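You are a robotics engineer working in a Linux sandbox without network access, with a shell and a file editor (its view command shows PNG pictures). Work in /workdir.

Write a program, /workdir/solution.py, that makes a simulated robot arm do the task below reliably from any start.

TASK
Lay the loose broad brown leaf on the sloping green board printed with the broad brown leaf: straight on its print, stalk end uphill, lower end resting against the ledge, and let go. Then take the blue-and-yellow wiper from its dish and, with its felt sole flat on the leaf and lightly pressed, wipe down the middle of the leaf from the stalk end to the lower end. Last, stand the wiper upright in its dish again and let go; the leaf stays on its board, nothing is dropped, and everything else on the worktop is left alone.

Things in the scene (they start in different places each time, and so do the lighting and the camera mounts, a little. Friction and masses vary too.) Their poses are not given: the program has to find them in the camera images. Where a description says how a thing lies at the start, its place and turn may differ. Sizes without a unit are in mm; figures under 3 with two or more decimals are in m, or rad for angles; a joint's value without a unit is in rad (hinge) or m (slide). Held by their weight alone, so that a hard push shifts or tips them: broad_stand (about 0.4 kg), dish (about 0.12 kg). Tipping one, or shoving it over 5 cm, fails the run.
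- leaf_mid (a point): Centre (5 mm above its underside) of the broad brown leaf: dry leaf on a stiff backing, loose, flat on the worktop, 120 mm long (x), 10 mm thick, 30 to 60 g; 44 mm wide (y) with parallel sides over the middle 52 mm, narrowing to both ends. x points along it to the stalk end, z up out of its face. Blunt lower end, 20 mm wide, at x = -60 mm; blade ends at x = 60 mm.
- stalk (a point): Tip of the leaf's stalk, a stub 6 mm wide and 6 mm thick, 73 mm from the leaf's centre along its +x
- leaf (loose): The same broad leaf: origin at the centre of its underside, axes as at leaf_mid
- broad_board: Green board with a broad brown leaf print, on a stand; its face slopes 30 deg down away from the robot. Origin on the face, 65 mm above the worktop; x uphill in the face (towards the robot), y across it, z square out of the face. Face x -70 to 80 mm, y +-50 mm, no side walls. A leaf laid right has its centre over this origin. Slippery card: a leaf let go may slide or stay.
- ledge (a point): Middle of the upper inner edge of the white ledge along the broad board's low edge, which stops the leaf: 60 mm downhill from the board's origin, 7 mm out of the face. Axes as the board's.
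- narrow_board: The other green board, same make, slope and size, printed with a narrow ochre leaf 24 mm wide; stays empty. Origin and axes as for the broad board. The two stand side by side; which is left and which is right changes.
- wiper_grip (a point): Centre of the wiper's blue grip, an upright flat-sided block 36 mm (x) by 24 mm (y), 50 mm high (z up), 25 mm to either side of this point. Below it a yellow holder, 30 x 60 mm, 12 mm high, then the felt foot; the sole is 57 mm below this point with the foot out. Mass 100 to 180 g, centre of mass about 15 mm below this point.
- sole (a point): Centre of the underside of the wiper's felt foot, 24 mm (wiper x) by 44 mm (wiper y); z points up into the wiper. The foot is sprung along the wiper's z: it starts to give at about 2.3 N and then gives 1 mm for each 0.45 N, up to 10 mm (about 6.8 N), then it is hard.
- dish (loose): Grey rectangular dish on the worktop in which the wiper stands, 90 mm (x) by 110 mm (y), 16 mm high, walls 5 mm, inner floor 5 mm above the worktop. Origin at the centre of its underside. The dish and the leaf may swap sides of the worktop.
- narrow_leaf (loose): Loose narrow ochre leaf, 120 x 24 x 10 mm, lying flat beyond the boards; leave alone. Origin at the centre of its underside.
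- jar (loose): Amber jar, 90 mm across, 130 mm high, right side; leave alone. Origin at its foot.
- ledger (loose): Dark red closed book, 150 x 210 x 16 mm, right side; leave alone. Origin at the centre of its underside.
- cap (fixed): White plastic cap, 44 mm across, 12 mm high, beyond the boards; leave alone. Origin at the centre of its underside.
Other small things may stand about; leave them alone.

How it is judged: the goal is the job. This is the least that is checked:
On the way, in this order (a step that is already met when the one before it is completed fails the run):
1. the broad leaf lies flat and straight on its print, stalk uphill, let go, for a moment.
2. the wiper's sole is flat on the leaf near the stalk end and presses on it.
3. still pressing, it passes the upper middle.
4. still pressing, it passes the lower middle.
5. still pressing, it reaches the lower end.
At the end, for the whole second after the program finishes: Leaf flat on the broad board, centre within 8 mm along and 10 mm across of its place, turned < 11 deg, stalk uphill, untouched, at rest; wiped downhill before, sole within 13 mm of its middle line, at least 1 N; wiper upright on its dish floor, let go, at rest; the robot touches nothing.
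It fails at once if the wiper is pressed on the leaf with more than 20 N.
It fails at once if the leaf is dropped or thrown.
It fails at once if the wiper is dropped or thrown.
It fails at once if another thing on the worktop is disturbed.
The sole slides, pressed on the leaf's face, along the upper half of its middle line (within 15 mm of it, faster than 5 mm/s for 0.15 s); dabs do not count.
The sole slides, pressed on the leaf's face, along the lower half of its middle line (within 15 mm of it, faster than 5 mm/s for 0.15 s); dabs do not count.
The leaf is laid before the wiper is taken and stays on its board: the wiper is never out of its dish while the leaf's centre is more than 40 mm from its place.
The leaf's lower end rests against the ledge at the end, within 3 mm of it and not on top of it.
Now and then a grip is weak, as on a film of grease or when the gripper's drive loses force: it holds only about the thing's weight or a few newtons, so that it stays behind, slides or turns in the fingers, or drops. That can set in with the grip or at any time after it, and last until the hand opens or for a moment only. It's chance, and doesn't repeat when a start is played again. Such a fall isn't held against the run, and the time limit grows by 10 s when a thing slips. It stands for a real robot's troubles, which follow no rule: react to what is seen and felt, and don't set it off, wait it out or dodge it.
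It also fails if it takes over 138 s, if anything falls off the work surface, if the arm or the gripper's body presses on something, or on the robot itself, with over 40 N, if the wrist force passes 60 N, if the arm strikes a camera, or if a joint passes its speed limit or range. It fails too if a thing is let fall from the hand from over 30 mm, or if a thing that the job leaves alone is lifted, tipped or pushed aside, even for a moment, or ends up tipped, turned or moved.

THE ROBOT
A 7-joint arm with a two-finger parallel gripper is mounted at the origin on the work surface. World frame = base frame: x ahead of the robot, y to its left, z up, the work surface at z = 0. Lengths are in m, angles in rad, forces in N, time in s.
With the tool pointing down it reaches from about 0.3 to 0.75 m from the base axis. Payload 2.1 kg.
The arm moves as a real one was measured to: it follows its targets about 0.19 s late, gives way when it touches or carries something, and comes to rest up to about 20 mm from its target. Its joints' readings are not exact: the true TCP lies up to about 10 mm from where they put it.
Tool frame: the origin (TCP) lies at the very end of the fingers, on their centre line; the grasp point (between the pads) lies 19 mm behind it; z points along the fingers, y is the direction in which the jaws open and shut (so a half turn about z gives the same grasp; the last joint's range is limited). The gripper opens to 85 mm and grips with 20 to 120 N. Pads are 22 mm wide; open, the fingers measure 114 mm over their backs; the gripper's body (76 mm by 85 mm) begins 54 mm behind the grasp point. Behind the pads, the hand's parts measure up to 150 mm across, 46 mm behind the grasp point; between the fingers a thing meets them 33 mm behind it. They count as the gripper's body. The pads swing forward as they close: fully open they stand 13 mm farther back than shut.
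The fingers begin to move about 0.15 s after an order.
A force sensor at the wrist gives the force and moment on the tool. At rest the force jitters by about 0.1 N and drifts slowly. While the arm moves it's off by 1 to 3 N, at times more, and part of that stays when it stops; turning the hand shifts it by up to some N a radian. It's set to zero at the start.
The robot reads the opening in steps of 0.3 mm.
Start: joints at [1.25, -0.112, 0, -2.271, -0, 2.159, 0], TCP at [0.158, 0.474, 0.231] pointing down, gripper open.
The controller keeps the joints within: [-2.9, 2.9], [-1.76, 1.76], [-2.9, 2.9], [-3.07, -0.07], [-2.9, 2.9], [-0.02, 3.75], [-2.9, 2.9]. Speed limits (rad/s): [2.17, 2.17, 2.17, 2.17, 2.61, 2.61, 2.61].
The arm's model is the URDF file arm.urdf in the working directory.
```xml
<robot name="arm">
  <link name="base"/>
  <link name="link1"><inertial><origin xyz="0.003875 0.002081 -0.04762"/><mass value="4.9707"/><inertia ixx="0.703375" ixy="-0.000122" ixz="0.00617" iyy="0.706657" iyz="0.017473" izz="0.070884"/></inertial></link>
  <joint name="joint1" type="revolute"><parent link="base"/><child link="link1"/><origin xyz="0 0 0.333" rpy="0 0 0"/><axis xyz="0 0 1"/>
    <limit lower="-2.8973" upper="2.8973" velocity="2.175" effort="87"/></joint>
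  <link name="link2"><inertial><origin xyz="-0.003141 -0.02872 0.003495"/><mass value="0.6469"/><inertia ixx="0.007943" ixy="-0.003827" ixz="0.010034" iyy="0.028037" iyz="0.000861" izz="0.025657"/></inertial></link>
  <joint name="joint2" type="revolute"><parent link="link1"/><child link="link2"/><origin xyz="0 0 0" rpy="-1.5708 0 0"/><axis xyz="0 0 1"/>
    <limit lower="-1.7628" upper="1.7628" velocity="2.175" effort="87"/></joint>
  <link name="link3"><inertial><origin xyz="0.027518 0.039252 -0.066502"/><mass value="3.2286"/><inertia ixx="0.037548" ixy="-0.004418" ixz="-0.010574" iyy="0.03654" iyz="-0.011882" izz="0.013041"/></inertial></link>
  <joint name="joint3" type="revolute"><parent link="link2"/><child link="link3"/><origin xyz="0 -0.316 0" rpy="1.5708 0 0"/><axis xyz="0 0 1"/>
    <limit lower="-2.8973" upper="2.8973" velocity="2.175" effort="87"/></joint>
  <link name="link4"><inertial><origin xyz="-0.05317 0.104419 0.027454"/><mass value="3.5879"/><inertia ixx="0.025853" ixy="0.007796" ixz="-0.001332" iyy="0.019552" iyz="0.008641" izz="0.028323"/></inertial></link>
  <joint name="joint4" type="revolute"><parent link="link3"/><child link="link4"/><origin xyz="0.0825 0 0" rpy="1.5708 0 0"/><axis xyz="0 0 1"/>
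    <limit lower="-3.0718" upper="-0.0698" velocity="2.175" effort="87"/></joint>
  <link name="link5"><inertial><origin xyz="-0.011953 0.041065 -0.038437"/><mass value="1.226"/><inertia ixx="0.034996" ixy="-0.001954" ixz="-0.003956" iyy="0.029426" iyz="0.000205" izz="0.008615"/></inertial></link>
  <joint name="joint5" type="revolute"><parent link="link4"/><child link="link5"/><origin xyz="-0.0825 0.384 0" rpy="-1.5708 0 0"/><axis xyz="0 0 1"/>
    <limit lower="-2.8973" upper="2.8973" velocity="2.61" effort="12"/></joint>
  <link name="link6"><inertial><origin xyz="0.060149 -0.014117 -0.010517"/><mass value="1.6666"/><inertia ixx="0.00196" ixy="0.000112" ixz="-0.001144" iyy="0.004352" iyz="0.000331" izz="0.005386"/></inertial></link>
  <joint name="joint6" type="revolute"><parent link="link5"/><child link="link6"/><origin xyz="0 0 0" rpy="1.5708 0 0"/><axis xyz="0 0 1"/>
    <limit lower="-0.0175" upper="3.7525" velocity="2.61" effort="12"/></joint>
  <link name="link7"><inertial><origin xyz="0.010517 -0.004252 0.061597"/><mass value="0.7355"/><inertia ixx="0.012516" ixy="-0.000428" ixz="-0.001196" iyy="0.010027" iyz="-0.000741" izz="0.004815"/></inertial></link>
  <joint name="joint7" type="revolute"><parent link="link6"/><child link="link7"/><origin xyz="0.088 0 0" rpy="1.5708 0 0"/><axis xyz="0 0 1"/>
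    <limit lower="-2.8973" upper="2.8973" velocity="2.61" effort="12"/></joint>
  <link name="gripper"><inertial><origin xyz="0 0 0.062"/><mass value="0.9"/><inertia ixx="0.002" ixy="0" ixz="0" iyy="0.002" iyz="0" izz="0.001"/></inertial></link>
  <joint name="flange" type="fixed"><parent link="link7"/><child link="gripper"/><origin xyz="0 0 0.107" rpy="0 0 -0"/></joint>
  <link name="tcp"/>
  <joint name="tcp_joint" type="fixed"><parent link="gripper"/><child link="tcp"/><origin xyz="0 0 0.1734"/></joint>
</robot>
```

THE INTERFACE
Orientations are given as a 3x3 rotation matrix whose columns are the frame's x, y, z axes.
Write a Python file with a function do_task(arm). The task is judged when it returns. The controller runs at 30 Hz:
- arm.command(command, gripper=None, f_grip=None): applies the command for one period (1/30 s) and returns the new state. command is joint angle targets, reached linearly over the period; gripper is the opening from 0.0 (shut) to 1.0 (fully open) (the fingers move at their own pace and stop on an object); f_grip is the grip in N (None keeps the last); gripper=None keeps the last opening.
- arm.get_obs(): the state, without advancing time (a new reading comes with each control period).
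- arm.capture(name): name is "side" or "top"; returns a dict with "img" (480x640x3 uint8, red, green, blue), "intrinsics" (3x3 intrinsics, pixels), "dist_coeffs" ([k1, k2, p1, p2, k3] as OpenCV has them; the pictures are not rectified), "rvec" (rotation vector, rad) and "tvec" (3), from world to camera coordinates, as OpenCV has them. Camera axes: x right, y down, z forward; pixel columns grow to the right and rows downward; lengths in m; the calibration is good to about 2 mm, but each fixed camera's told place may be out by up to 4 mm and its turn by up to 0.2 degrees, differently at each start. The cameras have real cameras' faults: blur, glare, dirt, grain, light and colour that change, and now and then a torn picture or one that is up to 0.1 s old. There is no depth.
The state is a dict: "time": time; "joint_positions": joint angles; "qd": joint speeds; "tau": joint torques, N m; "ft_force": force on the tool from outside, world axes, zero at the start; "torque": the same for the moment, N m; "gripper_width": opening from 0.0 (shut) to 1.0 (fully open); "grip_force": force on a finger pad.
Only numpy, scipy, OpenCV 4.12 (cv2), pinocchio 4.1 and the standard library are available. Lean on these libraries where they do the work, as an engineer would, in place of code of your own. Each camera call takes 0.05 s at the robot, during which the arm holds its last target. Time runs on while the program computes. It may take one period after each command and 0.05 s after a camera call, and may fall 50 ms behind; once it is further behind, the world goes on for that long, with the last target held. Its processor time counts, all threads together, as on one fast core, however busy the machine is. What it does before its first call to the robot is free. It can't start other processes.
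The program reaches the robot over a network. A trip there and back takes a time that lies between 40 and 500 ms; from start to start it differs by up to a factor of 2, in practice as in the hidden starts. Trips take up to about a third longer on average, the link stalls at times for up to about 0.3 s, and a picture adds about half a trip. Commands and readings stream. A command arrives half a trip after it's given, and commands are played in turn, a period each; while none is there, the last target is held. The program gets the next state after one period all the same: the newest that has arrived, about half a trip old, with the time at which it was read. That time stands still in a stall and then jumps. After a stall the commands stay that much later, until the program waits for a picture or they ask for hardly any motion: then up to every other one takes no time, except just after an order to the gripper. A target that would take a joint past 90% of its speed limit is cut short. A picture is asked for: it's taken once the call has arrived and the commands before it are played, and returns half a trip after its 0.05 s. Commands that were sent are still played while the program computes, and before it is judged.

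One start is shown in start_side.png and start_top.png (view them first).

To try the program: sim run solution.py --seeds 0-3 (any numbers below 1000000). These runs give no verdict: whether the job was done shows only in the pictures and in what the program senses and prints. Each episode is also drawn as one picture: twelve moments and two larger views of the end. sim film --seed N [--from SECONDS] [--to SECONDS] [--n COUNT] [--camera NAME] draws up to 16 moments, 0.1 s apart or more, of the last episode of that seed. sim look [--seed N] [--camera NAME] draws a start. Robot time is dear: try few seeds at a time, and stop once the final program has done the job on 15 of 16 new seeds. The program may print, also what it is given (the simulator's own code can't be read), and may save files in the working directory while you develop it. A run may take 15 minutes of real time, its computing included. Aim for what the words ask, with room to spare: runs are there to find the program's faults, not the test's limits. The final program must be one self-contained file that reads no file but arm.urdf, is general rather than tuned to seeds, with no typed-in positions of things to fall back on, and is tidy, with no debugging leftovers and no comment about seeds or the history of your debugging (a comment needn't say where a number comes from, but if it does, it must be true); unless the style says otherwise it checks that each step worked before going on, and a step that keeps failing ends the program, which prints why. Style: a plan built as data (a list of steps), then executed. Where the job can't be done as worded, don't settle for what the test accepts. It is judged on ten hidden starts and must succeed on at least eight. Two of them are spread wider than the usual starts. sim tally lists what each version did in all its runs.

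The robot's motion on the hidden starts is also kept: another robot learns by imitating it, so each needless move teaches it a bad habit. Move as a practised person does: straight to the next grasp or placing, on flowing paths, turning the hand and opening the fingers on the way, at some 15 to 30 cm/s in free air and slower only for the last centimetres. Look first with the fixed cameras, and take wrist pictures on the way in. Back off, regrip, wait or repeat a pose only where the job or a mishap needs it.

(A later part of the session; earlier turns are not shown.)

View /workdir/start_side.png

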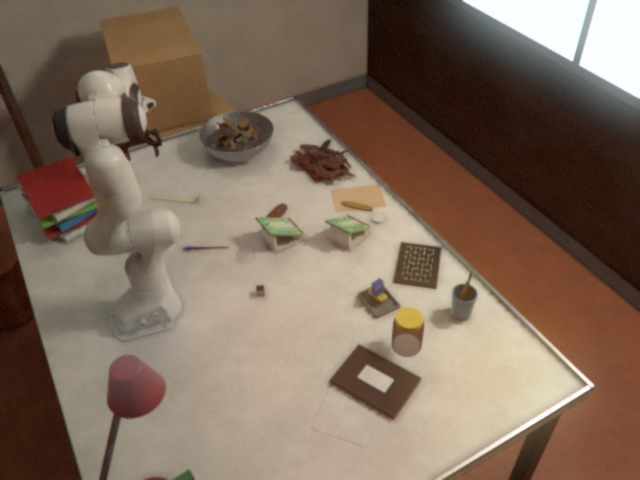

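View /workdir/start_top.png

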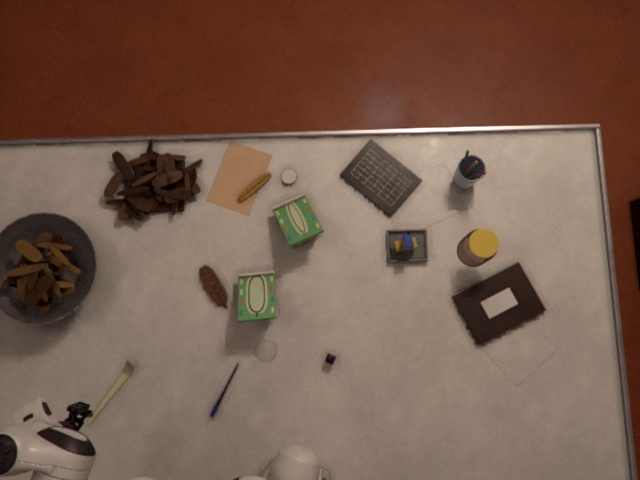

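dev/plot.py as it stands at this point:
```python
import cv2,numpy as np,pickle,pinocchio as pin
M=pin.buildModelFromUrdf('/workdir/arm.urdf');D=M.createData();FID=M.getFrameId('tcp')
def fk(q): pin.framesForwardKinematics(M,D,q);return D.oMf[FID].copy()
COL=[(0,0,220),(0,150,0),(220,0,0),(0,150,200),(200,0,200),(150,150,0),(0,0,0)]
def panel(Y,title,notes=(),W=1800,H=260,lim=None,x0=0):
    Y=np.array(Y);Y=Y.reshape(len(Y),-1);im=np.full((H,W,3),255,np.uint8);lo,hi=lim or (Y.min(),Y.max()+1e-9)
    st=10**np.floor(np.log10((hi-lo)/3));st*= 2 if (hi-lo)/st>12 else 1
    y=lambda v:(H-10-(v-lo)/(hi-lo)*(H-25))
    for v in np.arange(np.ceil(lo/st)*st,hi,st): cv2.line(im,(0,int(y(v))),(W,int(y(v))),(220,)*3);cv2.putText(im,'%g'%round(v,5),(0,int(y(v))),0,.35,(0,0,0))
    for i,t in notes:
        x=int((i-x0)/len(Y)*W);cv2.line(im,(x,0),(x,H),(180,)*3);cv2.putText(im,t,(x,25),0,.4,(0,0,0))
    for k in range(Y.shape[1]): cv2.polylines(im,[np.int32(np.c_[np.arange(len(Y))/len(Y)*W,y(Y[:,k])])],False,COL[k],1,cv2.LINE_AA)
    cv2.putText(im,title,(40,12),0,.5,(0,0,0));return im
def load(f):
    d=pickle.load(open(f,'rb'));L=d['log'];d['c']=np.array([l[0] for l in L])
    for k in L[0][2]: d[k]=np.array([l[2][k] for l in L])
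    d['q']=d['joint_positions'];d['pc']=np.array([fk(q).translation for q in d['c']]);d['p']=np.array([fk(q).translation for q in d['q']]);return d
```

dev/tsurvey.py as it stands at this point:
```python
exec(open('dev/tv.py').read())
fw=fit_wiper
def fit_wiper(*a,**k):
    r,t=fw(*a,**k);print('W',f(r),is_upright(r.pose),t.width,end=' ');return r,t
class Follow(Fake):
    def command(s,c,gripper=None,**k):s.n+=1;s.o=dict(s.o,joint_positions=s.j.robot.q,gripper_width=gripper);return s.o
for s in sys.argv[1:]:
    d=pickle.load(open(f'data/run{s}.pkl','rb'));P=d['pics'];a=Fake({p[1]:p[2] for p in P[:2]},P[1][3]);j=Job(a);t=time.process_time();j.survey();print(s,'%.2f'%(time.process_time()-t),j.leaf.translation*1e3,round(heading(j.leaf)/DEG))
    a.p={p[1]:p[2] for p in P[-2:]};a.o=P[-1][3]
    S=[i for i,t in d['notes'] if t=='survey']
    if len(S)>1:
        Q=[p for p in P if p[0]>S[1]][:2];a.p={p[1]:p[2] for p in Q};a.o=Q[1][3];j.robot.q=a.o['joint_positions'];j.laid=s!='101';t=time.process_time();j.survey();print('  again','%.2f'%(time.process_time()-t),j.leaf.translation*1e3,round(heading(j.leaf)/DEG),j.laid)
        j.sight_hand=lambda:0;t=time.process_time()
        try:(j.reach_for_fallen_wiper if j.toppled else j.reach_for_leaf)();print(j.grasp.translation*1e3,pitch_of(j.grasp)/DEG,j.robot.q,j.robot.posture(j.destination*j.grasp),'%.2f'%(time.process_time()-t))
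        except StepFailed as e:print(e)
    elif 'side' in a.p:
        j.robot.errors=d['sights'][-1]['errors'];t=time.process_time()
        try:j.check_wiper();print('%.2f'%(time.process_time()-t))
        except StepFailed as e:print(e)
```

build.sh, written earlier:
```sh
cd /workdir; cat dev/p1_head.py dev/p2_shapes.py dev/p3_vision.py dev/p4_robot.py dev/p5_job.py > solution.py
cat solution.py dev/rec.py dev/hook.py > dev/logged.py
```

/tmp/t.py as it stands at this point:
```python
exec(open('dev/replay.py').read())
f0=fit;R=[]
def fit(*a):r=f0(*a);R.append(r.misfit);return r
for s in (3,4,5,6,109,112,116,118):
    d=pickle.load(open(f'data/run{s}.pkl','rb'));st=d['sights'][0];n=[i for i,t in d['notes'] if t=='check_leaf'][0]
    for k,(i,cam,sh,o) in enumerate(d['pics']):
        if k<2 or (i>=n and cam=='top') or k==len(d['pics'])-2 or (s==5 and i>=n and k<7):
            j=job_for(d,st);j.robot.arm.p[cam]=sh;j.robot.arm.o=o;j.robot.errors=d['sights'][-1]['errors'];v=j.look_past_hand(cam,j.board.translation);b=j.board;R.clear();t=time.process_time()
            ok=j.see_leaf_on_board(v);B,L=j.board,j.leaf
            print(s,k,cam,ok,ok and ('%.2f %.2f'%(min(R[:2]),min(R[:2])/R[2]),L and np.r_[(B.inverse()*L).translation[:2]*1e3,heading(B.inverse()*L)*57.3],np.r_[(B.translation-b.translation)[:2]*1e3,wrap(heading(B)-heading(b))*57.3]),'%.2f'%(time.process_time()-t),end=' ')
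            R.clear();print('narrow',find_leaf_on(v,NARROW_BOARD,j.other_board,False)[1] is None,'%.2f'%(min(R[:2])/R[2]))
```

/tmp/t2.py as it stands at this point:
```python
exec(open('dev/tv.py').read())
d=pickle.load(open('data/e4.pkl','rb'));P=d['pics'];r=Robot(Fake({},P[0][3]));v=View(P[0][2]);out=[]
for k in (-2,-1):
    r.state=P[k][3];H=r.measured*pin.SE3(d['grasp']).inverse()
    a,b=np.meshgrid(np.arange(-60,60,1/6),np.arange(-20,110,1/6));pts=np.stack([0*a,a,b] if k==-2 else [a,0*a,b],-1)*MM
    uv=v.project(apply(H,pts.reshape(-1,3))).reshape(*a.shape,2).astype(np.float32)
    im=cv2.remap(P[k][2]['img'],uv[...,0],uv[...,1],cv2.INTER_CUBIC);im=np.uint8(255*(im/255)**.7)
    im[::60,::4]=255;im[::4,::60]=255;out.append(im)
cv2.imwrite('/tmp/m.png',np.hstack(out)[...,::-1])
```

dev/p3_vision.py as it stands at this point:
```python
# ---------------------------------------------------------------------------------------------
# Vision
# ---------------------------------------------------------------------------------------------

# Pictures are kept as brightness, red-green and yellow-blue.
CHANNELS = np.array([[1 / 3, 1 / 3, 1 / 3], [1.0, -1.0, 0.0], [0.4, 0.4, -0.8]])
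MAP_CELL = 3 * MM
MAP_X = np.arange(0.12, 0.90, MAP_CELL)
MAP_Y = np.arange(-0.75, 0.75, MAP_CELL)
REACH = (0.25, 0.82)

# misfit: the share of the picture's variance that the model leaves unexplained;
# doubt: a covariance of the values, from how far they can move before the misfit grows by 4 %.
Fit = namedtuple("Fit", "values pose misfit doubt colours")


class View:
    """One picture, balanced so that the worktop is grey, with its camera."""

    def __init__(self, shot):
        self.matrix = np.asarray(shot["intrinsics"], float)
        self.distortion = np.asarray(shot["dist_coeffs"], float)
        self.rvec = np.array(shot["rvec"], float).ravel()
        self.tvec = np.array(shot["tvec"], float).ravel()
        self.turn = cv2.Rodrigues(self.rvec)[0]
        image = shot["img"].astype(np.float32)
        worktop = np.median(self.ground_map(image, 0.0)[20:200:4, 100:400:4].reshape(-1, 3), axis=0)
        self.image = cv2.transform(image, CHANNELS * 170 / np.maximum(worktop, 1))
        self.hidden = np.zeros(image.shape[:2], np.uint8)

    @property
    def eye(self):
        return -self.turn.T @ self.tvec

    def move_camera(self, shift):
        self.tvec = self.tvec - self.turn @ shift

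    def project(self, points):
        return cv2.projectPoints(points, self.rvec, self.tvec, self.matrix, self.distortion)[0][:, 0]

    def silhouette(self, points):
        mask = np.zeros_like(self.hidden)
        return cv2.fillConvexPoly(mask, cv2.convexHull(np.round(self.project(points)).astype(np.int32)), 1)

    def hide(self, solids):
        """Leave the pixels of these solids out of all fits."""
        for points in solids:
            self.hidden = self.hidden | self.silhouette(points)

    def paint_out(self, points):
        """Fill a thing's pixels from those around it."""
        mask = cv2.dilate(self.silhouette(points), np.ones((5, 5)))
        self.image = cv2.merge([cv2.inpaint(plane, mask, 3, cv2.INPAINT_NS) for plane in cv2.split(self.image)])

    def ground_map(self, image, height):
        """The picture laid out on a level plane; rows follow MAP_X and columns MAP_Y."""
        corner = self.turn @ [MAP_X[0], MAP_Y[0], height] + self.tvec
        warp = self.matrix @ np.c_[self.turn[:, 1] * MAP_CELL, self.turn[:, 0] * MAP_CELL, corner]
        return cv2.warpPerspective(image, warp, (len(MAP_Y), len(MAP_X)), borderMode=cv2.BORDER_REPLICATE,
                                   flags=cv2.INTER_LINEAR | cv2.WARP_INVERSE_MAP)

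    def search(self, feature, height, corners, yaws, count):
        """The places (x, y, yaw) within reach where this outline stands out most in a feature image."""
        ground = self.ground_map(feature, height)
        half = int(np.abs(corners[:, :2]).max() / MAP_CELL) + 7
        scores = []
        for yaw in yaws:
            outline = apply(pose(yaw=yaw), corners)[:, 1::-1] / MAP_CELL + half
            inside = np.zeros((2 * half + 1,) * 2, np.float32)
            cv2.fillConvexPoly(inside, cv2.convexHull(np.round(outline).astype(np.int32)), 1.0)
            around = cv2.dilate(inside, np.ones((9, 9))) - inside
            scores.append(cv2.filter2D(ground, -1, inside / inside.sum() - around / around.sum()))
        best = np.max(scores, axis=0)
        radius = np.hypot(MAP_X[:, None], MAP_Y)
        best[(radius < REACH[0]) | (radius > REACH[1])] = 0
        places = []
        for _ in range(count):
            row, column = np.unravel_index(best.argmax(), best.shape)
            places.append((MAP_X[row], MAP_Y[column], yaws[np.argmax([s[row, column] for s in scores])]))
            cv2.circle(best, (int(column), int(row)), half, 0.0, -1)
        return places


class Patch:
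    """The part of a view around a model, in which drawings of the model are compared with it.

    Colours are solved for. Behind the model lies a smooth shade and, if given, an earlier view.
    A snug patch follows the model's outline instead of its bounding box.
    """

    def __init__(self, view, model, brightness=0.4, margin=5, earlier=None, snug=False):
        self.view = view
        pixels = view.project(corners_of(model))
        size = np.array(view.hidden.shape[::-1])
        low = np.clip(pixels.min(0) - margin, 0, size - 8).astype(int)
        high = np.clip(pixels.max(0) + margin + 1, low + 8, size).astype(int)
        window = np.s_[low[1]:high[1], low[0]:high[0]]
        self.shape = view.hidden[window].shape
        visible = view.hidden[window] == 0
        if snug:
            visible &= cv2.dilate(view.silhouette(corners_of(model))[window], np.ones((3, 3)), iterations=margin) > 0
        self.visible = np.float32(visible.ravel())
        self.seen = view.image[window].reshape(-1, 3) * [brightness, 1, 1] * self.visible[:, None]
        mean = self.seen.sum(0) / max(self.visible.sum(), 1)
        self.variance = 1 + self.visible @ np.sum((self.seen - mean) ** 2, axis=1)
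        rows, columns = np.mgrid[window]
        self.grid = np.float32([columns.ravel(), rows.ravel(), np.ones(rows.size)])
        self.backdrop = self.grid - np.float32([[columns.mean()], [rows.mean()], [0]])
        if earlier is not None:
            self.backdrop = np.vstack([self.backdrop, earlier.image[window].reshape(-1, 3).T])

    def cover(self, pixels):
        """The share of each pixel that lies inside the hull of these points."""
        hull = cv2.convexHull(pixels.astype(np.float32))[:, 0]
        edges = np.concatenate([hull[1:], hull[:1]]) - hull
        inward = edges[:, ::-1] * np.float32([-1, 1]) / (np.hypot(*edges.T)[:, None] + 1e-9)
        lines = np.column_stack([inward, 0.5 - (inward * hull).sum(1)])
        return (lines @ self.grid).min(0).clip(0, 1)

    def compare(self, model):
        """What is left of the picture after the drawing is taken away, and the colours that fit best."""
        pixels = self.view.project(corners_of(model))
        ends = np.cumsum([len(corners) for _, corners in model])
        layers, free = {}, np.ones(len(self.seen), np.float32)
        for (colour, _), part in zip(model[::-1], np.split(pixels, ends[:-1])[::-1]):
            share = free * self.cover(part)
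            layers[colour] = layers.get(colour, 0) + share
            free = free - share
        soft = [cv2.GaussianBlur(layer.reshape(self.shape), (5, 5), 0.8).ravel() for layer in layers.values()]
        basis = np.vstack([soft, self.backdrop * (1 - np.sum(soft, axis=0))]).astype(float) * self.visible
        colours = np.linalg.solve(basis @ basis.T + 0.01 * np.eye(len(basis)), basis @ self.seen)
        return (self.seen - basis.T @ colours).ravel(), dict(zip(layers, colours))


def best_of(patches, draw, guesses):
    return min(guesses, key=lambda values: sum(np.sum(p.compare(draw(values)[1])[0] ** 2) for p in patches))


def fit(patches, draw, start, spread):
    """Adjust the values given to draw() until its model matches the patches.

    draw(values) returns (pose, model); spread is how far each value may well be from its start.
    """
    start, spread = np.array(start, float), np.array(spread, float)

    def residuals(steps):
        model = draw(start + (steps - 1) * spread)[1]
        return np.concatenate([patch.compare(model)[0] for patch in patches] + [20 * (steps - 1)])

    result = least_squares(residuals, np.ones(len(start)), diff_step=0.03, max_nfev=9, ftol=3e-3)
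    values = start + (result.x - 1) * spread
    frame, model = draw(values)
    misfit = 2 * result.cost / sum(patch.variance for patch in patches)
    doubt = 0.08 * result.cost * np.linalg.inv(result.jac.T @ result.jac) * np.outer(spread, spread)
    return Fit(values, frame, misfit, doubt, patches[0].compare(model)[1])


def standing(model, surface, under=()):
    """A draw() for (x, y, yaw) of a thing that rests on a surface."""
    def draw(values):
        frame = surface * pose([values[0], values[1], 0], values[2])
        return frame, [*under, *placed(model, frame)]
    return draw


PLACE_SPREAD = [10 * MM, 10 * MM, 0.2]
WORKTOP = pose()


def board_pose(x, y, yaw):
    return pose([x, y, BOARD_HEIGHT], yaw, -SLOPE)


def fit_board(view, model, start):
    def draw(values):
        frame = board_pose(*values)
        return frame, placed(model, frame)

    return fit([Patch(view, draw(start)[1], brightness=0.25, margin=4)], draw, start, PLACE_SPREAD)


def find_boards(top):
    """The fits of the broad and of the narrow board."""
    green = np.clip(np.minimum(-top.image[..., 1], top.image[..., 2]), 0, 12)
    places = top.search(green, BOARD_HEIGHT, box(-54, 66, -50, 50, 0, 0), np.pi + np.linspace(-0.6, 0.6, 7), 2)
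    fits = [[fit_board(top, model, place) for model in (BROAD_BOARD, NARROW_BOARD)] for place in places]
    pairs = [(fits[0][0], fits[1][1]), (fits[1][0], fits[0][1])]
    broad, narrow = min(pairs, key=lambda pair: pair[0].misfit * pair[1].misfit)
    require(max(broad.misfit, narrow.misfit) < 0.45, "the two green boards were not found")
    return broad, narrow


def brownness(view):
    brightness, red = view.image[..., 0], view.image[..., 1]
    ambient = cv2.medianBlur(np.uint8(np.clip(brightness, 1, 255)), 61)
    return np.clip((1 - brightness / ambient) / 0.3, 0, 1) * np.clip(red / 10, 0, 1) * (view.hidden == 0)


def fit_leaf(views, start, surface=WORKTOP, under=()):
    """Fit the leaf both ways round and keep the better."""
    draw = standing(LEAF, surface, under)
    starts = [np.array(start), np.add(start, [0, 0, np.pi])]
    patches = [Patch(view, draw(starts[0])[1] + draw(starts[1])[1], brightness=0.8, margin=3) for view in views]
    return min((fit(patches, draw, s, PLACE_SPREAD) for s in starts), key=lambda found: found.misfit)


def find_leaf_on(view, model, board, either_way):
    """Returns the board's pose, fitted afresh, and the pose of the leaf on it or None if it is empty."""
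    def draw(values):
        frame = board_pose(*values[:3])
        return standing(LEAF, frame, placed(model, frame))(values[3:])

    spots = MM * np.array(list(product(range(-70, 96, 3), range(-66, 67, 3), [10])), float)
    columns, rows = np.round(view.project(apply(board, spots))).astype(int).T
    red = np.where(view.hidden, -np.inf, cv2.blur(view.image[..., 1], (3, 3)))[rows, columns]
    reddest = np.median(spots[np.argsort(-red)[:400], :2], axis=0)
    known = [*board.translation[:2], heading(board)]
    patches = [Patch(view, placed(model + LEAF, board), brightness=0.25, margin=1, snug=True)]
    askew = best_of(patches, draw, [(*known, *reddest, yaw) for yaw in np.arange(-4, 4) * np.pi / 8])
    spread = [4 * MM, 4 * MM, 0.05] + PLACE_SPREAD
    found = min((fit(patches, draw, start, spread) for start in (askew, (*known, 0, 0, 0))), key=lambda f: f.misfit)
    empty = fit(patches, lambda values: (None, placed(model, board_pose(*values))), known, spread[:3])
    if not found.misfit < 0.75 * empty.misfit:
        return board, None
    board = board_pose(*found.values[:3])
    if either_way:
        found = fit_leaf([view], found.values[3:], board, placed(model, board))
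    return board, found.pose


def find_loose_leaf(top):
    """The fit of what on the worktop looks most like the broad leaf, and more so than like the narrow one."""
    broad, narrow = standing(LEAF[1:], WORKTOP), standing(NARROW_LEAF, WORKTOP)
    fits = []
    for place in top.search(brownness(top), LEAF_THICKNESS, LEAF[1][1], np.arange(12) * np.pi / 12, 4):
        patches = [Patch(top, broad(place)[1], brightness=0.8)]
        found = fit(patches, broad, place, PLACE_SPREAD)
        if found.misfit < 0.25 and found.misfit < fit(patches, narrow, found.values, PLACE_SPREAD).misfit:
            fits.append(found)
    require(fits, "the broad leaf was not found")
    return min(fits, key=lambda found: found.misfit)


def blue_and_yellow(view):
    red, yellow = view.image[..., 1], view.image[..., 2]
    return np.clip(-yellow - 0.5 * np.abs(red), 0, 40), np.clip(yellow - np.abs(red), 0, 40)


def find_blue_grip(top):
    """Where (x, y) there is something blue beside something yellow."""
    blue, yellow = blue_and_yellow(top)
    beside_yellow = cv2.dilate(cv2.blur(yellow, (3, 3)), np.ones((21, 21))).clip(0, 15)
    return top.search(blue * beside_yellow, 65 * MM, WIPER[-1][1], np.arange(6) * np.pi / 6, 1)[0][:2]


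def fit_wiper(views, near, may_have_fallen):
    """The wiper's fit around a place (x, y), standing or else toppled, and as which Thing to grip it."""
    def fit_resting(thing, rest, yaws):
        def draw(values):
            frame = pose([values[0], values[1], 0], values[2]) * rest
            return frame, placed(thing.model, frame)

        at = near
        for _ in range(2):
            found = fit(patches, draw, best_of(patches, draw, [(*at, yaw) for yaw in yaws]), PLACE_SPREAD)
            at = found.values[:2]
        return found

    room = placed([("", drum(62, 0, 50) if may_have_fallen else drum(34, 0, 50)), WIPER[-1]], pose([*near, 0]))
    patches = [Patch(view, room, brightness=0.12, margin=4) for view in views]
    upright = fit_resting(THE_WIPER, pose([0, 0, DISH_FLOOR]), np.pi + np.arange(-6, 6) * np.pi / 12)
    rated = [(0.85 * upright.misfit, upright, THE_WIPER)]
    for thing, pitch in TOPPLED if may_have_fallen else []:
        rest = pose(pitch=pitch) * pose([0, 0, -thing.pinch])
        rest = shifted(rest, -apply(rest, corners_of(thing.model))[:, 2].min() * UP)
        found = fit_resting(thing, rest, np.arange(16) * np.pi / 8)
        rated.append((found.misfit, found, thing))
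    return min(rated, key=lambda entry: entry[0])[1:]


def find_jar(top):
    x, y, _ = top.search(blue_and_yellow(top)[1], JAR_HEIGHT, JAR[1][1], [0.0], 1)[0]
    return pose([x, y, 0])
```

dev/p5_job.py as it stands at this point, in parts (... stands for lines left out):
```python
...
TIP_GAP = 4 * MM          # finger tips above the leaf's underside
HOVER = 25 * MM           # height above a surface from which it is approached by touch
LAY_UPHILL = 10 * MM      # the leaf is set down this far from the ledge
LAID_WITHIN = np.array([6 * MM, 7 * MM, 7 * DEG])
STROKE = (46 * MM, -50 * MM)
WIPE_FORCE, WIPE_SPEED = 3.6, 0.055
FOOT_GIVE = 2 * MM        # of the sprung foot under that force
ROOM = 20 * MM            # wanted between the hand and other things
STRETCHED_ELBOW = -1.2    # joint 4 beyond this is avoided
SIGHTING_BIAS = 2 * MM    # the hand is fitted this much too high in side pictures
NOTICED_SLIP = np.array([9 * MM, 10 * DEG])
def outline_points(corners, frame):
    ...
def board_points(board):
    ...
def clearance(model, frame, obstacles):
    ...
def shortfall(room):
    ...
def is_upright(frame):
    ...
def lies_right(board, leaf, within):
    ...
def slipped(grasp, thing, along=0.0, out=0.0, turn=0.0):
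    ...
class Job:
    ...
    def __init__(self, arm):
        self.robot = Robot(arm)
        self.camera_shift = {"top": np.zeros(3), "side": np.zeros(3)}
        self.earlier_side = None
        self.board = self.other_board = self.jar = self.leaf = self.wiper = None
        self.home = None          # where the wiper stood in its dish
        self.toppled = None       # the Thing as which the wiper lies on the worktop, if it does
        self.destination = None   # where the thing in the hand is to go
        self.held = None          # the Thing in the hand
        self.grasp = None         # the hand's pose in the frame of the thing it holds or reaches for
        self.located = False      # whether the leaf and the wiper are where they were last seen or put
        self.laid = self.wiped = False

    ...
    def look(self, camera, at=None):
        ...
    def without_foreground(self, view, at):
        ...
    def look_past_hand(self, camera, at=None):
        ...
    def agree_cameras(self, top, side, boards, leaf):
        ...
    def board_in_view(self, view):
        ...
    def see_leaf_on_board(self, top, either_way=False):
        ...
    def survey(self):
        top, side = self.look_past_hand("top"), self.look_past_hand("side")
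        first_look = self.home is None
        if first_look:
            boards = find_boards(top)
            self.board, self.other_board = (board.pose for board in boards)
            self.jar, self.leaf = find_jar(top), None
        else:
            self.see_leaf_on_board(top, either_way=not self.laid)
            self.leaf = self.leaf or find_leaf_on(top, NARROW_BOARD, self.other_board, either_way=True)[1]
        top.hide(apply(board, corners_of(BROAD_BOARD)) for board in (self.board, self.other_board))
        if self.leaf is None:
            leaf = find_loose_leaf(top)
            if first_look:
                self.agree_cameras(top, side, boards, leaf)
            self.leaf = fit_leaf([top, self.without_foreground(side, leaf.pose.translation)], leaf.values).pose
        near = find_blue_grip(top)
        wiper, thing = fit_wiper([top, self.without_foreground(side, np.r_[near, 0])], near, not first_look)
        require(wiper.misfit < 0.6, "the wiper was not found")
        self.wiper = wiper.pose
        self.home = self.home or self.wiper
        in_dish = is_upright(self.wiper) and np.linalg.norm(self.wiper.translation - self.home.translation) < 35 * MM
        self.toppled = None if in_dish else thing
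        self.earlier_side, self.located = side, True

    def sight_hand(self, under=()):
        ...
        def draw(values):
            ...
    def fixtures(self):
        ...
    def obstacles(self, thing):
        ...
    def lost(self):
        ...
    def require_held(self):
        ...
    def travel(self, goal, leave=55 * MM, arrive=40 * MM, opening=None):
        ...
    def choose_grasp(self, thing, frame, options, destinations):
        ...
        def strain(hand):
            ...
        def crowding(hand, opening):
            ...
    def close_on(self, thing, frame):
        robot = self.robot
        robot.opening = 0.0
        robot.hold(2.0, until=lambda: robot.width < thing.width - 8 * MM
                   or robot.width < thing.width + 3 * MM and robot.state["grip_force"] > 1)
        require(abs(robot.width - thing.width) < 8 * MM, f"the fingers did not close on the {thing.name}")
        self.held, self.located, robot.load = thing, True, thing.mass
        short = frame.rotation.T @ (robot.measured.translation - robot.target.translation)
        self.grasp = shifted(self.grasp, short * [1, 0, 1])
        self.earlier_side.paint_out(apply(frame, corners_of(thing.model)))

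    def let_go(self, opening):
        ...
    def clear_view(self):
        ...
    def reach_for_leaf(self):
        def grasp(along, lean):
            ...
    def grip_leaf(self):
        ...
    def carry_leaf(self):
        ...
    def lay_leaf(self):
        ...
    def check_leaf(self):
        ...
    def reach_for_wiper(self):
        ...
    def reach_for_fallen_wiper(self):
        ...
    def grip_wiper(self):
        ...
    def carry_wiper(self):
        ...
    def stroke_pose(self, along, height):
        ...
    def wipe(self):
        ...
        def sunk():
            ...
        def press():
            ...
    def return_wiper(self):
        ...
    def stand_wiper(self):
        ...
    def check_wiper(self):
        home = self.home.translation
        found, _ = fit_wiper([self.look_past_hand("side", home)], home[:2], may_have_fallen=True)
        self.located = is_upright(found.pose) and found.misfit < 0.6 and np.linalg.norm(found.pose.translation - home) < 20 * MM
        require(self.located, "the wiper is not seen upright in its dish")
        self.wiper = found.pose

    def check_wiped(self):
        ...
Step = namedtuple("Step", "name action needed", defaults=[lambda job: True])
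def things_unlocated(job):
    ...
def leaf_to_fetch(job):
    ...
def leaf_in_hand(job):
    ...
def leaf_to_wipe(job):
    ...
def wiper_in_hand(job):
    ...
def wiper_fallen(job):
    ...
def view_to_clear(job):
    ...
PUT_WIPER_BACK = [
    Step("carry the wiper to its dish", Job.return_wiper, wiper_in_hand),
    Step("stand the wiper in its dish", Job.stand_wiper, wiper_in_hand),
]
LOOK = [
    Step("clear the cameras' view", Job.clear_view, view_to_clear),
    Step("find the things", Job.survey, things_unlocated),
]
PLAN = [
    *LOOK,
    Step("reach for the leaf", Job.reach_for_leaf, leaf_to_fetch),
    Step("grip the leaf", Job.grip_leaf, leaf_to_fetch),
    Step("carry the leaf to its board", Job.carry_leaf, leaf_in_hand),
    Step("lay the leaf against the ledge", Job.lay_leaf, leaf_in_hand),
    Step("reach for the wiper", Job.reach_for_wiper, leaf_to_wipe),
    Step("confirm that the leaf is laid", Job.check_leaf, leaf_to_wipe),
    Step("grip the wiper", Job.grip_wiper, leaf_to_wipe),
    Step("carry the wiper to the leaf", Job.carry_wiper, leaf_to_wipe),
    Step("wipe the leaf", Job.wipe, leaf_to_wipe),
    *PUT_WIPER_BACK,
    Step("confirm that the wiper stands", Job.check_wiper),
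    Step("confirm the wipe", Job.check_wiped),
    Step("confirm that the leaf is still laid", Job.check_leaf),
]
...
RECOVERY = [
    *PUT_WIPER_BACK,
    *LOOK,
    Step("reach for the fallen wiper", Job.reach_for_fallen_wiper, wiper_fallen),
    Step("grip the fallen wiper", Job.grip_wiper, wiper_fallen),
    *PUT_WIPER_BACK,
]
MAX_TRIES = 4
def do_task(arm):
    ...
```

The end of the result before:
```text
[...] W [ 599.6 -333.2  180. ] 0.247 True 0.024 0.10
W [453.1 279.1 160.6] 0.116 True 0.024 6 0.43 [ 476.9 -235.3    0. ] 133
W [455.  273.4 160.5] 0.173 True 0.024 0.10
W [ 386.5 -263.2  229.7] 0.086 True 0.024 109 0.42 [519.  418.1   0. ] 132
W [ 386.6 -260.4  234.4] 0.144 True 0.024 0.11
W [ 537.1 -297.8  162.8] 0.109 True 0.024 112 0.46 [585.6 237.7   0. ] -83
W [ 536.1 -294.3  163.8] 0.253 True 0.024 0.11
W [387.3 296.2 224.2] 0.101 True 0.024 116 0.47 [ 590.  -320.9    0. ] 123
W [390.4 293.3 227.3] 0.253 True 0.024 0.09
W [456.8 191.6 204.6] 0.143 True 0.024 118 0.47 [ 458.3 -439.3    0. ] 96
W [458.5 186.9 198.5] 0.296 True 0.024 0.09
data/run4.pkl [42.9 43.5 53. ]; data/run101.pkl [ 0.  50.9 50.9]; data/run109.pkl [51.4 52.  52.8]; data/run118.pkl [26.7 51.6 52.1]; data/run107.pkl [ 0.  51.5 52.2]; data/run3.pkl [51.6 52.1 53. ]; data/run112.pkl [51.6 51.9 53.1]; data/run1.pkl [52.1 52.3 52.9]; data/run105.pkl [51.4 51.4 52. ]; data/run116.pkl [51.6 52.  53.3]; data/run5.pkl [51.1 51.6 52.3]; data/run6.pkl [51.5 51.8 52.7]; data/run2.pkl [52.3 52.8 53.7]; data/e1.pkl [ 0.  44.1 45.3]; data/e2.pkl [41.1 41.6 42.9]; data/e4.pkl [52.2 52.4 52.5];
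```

```bash
cd /workdir; cat > /tmp/t.py <<'E'
exec(open('dev/tv.py').read())
ims=[]
for s in ('105','107'):
    d=pickle.load(open(f'data/run{s}.pkl','rb'));P=d['pics'];a=Fake({p[1]:p[2] for p in P[:2]},P[1][3]);j=Job(a);j.survey()
    S=[i for i,t in d['notes'] if t=='survey'];Q=[p for p in P if p[0]>S[1]][:2];a.p={p[1]:p[2] for p in Q};a.o=Q[1][3]
    top,side=j.look('top'),j.look('side');near=find_blue_grip(top);print(near)
    f0=fit;got=[]
    def fit(p,dr,*aa):r=f0(p,dr,*aa);got.append((dr(r.values)[1],r));print(f(r));return r
    fit_wiper([top,side],near,True);fit=f0;row=[]
    for m,r in got[1::2]:
      for v,n in((top,'top'),(side,'side')):
        c=v.project(np.array([[*near,.03]]))[0].astype(int)-30;im=cv2.resize(a.p[n]['img'][c[1]:c[1]+60,c[0]:c[0]+60],None,fx=5,fy=5,interpolation=cv2.INTER_CUBIC);outline(im,v,m,5,(255,0,0),o=c);row.append(im)
    ims.append(np.hstack(row))
sys.path.insert(0,'dev');import plot
for s in(4,118):
    d=plot.load(f'data/run{s}.pkl');ims.append(plot.panel(np.c_[d['gripper_width']*85,d['grip_force']],'g',d['notes'])[...,::-1])
cv2.imwrite('/tmp/m.png',np.vstack(ims)[...,::-1])
E
python3 /tmp/t.py
```

View /tmp/m.png

```text
(np.float64(0.8160000000000006), np.float64(0.06600000000000072))
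[814.8  65.6 182.4] 0.382
[815.   65.5 183. ] 0.382
[816.5  65.7  22.4] 0.458
[816.9  65.7  22.4] 0.457
[818.8  63.8  23.8] 0.453
[819.2  63.8  22.9] 0.453
(np.float64(0.7260000000000005), np.float64(0.08100000000000074))
[722.2  75.2 241.4] 0.357
[722.1  75.3 242.1] 0.357
[726.1  83.2 199.8] 0.334
[726.   83.2 201.9] 0.334
[728.1  81.3 201.6] 0.348
[728.5  81.4 202.1] 0.348
```

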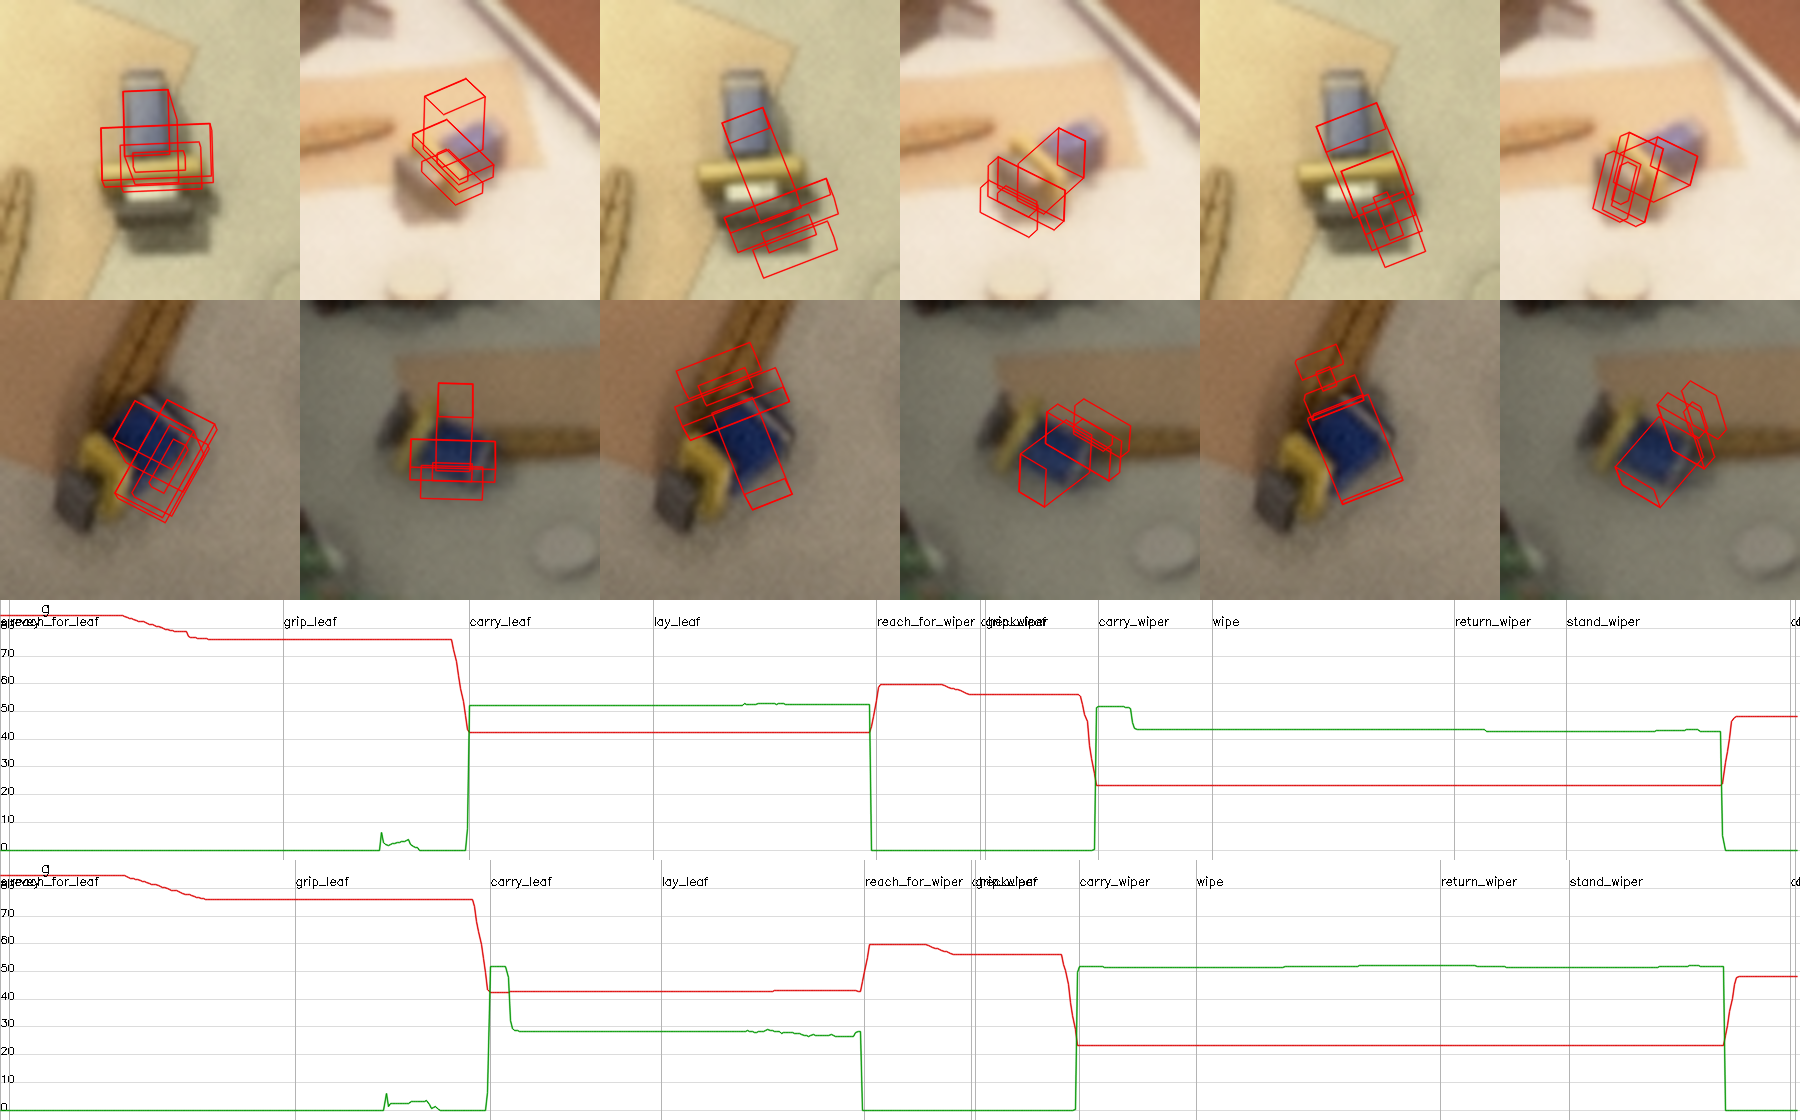

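```bash
cd /workdir; python3 - <<'E'
def rep(s,a,b):
    assert a in s,a
    return s.replace(a,b)
p='dev/p3_vision.py';s=open(p).read()
s=rep(s,'''def fit_wiper(views, near, may_have_fallen):
    """The wiper's fit around a place (x, y), standing or else toppled, and as which Thing to grip it."""
''','''def fit_wiper(views, near, bare_views=None):
    """The wiper's fit around a place (x, y), and as which Thing to grip it.

    It is taken to stand, unless views of the scene without it are given; then it may also lie toppled.
    """
''')
s=rep(s,"if may_have_fallen else drum(34","if bare_views else drum(34")
s=rep(s,"    patches = [Patch(view, room, brightness=0.12, margin=4) for view in views]","    patches = [Patch(view, room, brightness=0.12, margin=4, earlier=bare)\n               for view, bare in zip(views, bare_views or [None] * len(views))]")
s=rep(s,"TOPPLED if may_have_fallen","TOPPLED if bare_views")
s=rep(s,'''    def paint_out(self, points):
        """Fill a thing's pixels from those around it."""
        mask = cv2.dilate(self.silhouette(points), np.ones((5, 5)))
        self.image = cv2.merge([cv2.inpaint(plane, mask, 3, cv2.INPAINT_NS) for plane in cv2.split(self.image)])
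''','''    def without(self, model):
        """A copy in which a thing's pixels are filled in from those around it."""
        view, mask = copy(self), cv2.dilate(self.silhouette(corners_of(model)), np.ones((5, 5)))
        view.image = cv2.merge([cv2.inpaint(plane, mask, 3, cv2.INPAINT_NS) for plane in cv2.split(self.image)])
        return view
''')
open(p,'w').write(s)
p='dev/p5_job.py';s=open(p).read()
s=rep(s,"self.earlier_side.paint_out(apply(frame, corners_of(thing.model)))","self.earlier_side = self.earlier_side.without(placed(thing.model, frame))")
s=rep(s,"near, not first_look)","near, self.bare_views)")
s=rep(s,"        self.home = self.home or self.wiper\n","""        if first_look:
            self.home = self.wiper
            self.bare_views = [view.without(placed(WIPER, self.home)) for view in (top, side)]
""")
s=rep(s,"may_have_fallen=True","self.bare_views[1:]")
s=rep(s,"        self.earlier_side = None\n","        self.earlier_side = None  # the backdrop against which the hand is sighted\n        self.bare_views = None    # the first two views, without the wiper\n")
open(p,'w').write(s)
E
sh dev/build.sh; sed -i 's/near,True)/near,j.bare_views)/' /tmp/t.py; python3 /tmp/t.py;OMP_NUM_THREADS=1 python3 dev/tsurvey.py 101 105 107 3 4 5 6 109 112 116 118
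```

View /tmp/m.png

```text
(np.float64(0.8160000000000006), np.float64(0.06600000000000072))
[816.   65.6 180.6] 0.219
[816.   65.6 180.1] 0.219
[820.6  63.3  30.9] 0.273
[821.5  64.2  27.8] 0.271
[823.5  64.1  29.1] 0.279
[824.9  64.9  27.8] 0.278
(np.float64(0.7260000000000005), np.float64(0.08100000000000074))
[724.   77.1 241.3] 0.145
[723.8  77.  241.2] 0.145
[726.5  81.3 217.8] 0.146
[726.5  81.4 217.7] 0.146
[727.6  81.8 207.6] 0.148
[727.9  82.  207.5] 0.148
W [388.2 375.5 176.4] 0.066 True 0.024 101 0.39 [ 357.5 -398.9    0. ] 61
W [388.1 375.3 176.4] 0.039 True 0.024   again 0.58 [ 525.3 -229.8    0. ] 121 False
[-20.    0.    1.9] 0.0 [-0.4  0.5 -0.  -2.1 -0.   2.5  0.6] [-0.2  0.9 -0.  -1.1 -0.1  1.5 -0.2] 0.21
W [484.2 303.9 192.6] 0.098 True 0.024 105 0.45 [ 435.3 -406.     0. ] 70
W [816.   65.6 180.1] 0.219 True 0.024   again 0.35 [594.5 110.1  65.2] -179 True
[-6.5  0.  43.1] 19.999999999999996 [ 0.1  0.8 -0.  -1.4 -0.   2.5  0.1] [ 0.6  0.3 -0.1 -2.4 -0.6  3.   0.9] 0.12
W [ 558.3 -390.1  177.6] 0.092 True 0.024 107 0.40 [508.4 256.4   0. ] 60
W [723.8  77.  241.2] 0.145 True 0.024   again 0.33 [538.4  53.8  65.2] -176 True
[ 0.  0. 42.] 0.0 [ 0.1  0.7 -0.  -1.4 -0.   2.1 -1. ] [-0.6  0.6 -0.  -1.7 -0.   2.3 -0.6] 0.03
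W [ 486.1 -311.8  138.4] 0.125 True 0.024 3 0.43 [550.9 211.8   0. ] -71
W [ 485.8 -310.4  142.3] 0.084 True 0.024 0.13
W [568.3 225.1 218.8] 0.109 True 0.024 4 0.44 [ 479.9 -374.5    0. ] 67
W [570.4 226.7 212.2] 0.200 True 0.024 0.10
W [ 603.7 -332.8  182. ] 0.087 True 0.024 5 0.43 [468. 352.   0.] -27
W [ 599.7 -333.3  180.2] 0.078 True 0.024 0.12
W [453.1 279.1 160.6] 0.116 True 0.024 6 0.43 [ 476.9 -235.3    0. ] 133
W [454.9 274.4 161.8] 0.067 True 0.024 0.11
W [ 386.5 -263.2  229.7] 0.086 True 0.024 109 0.44 [519.  418.1   0. ] 132
W [ 386.7 -260.4  234.3] 0.091 True 0.024 0.12
W [ 537.1 -297.8  162.8] 0.109 True 0.024 112 0.46 [585.6 237.7   0. ] -83
W [ 536.7 -294.5  161. ] 0.063 True 0.024 0.14
W [387.3 296.2 224.2] 0.101 True 0.024 116 0.51 [ 590.  -320.9    0. ] 123
W [390.6 294.6 225.8] 0.143 True 0.024 0.11
W [456.8 191.6 204.6] 0.143 True 0.024 118 0.48 [ 458.3 -439.3    0. ] 96
W [458.5 186.9 200. ] 0.080 True 0.024 0.11
```

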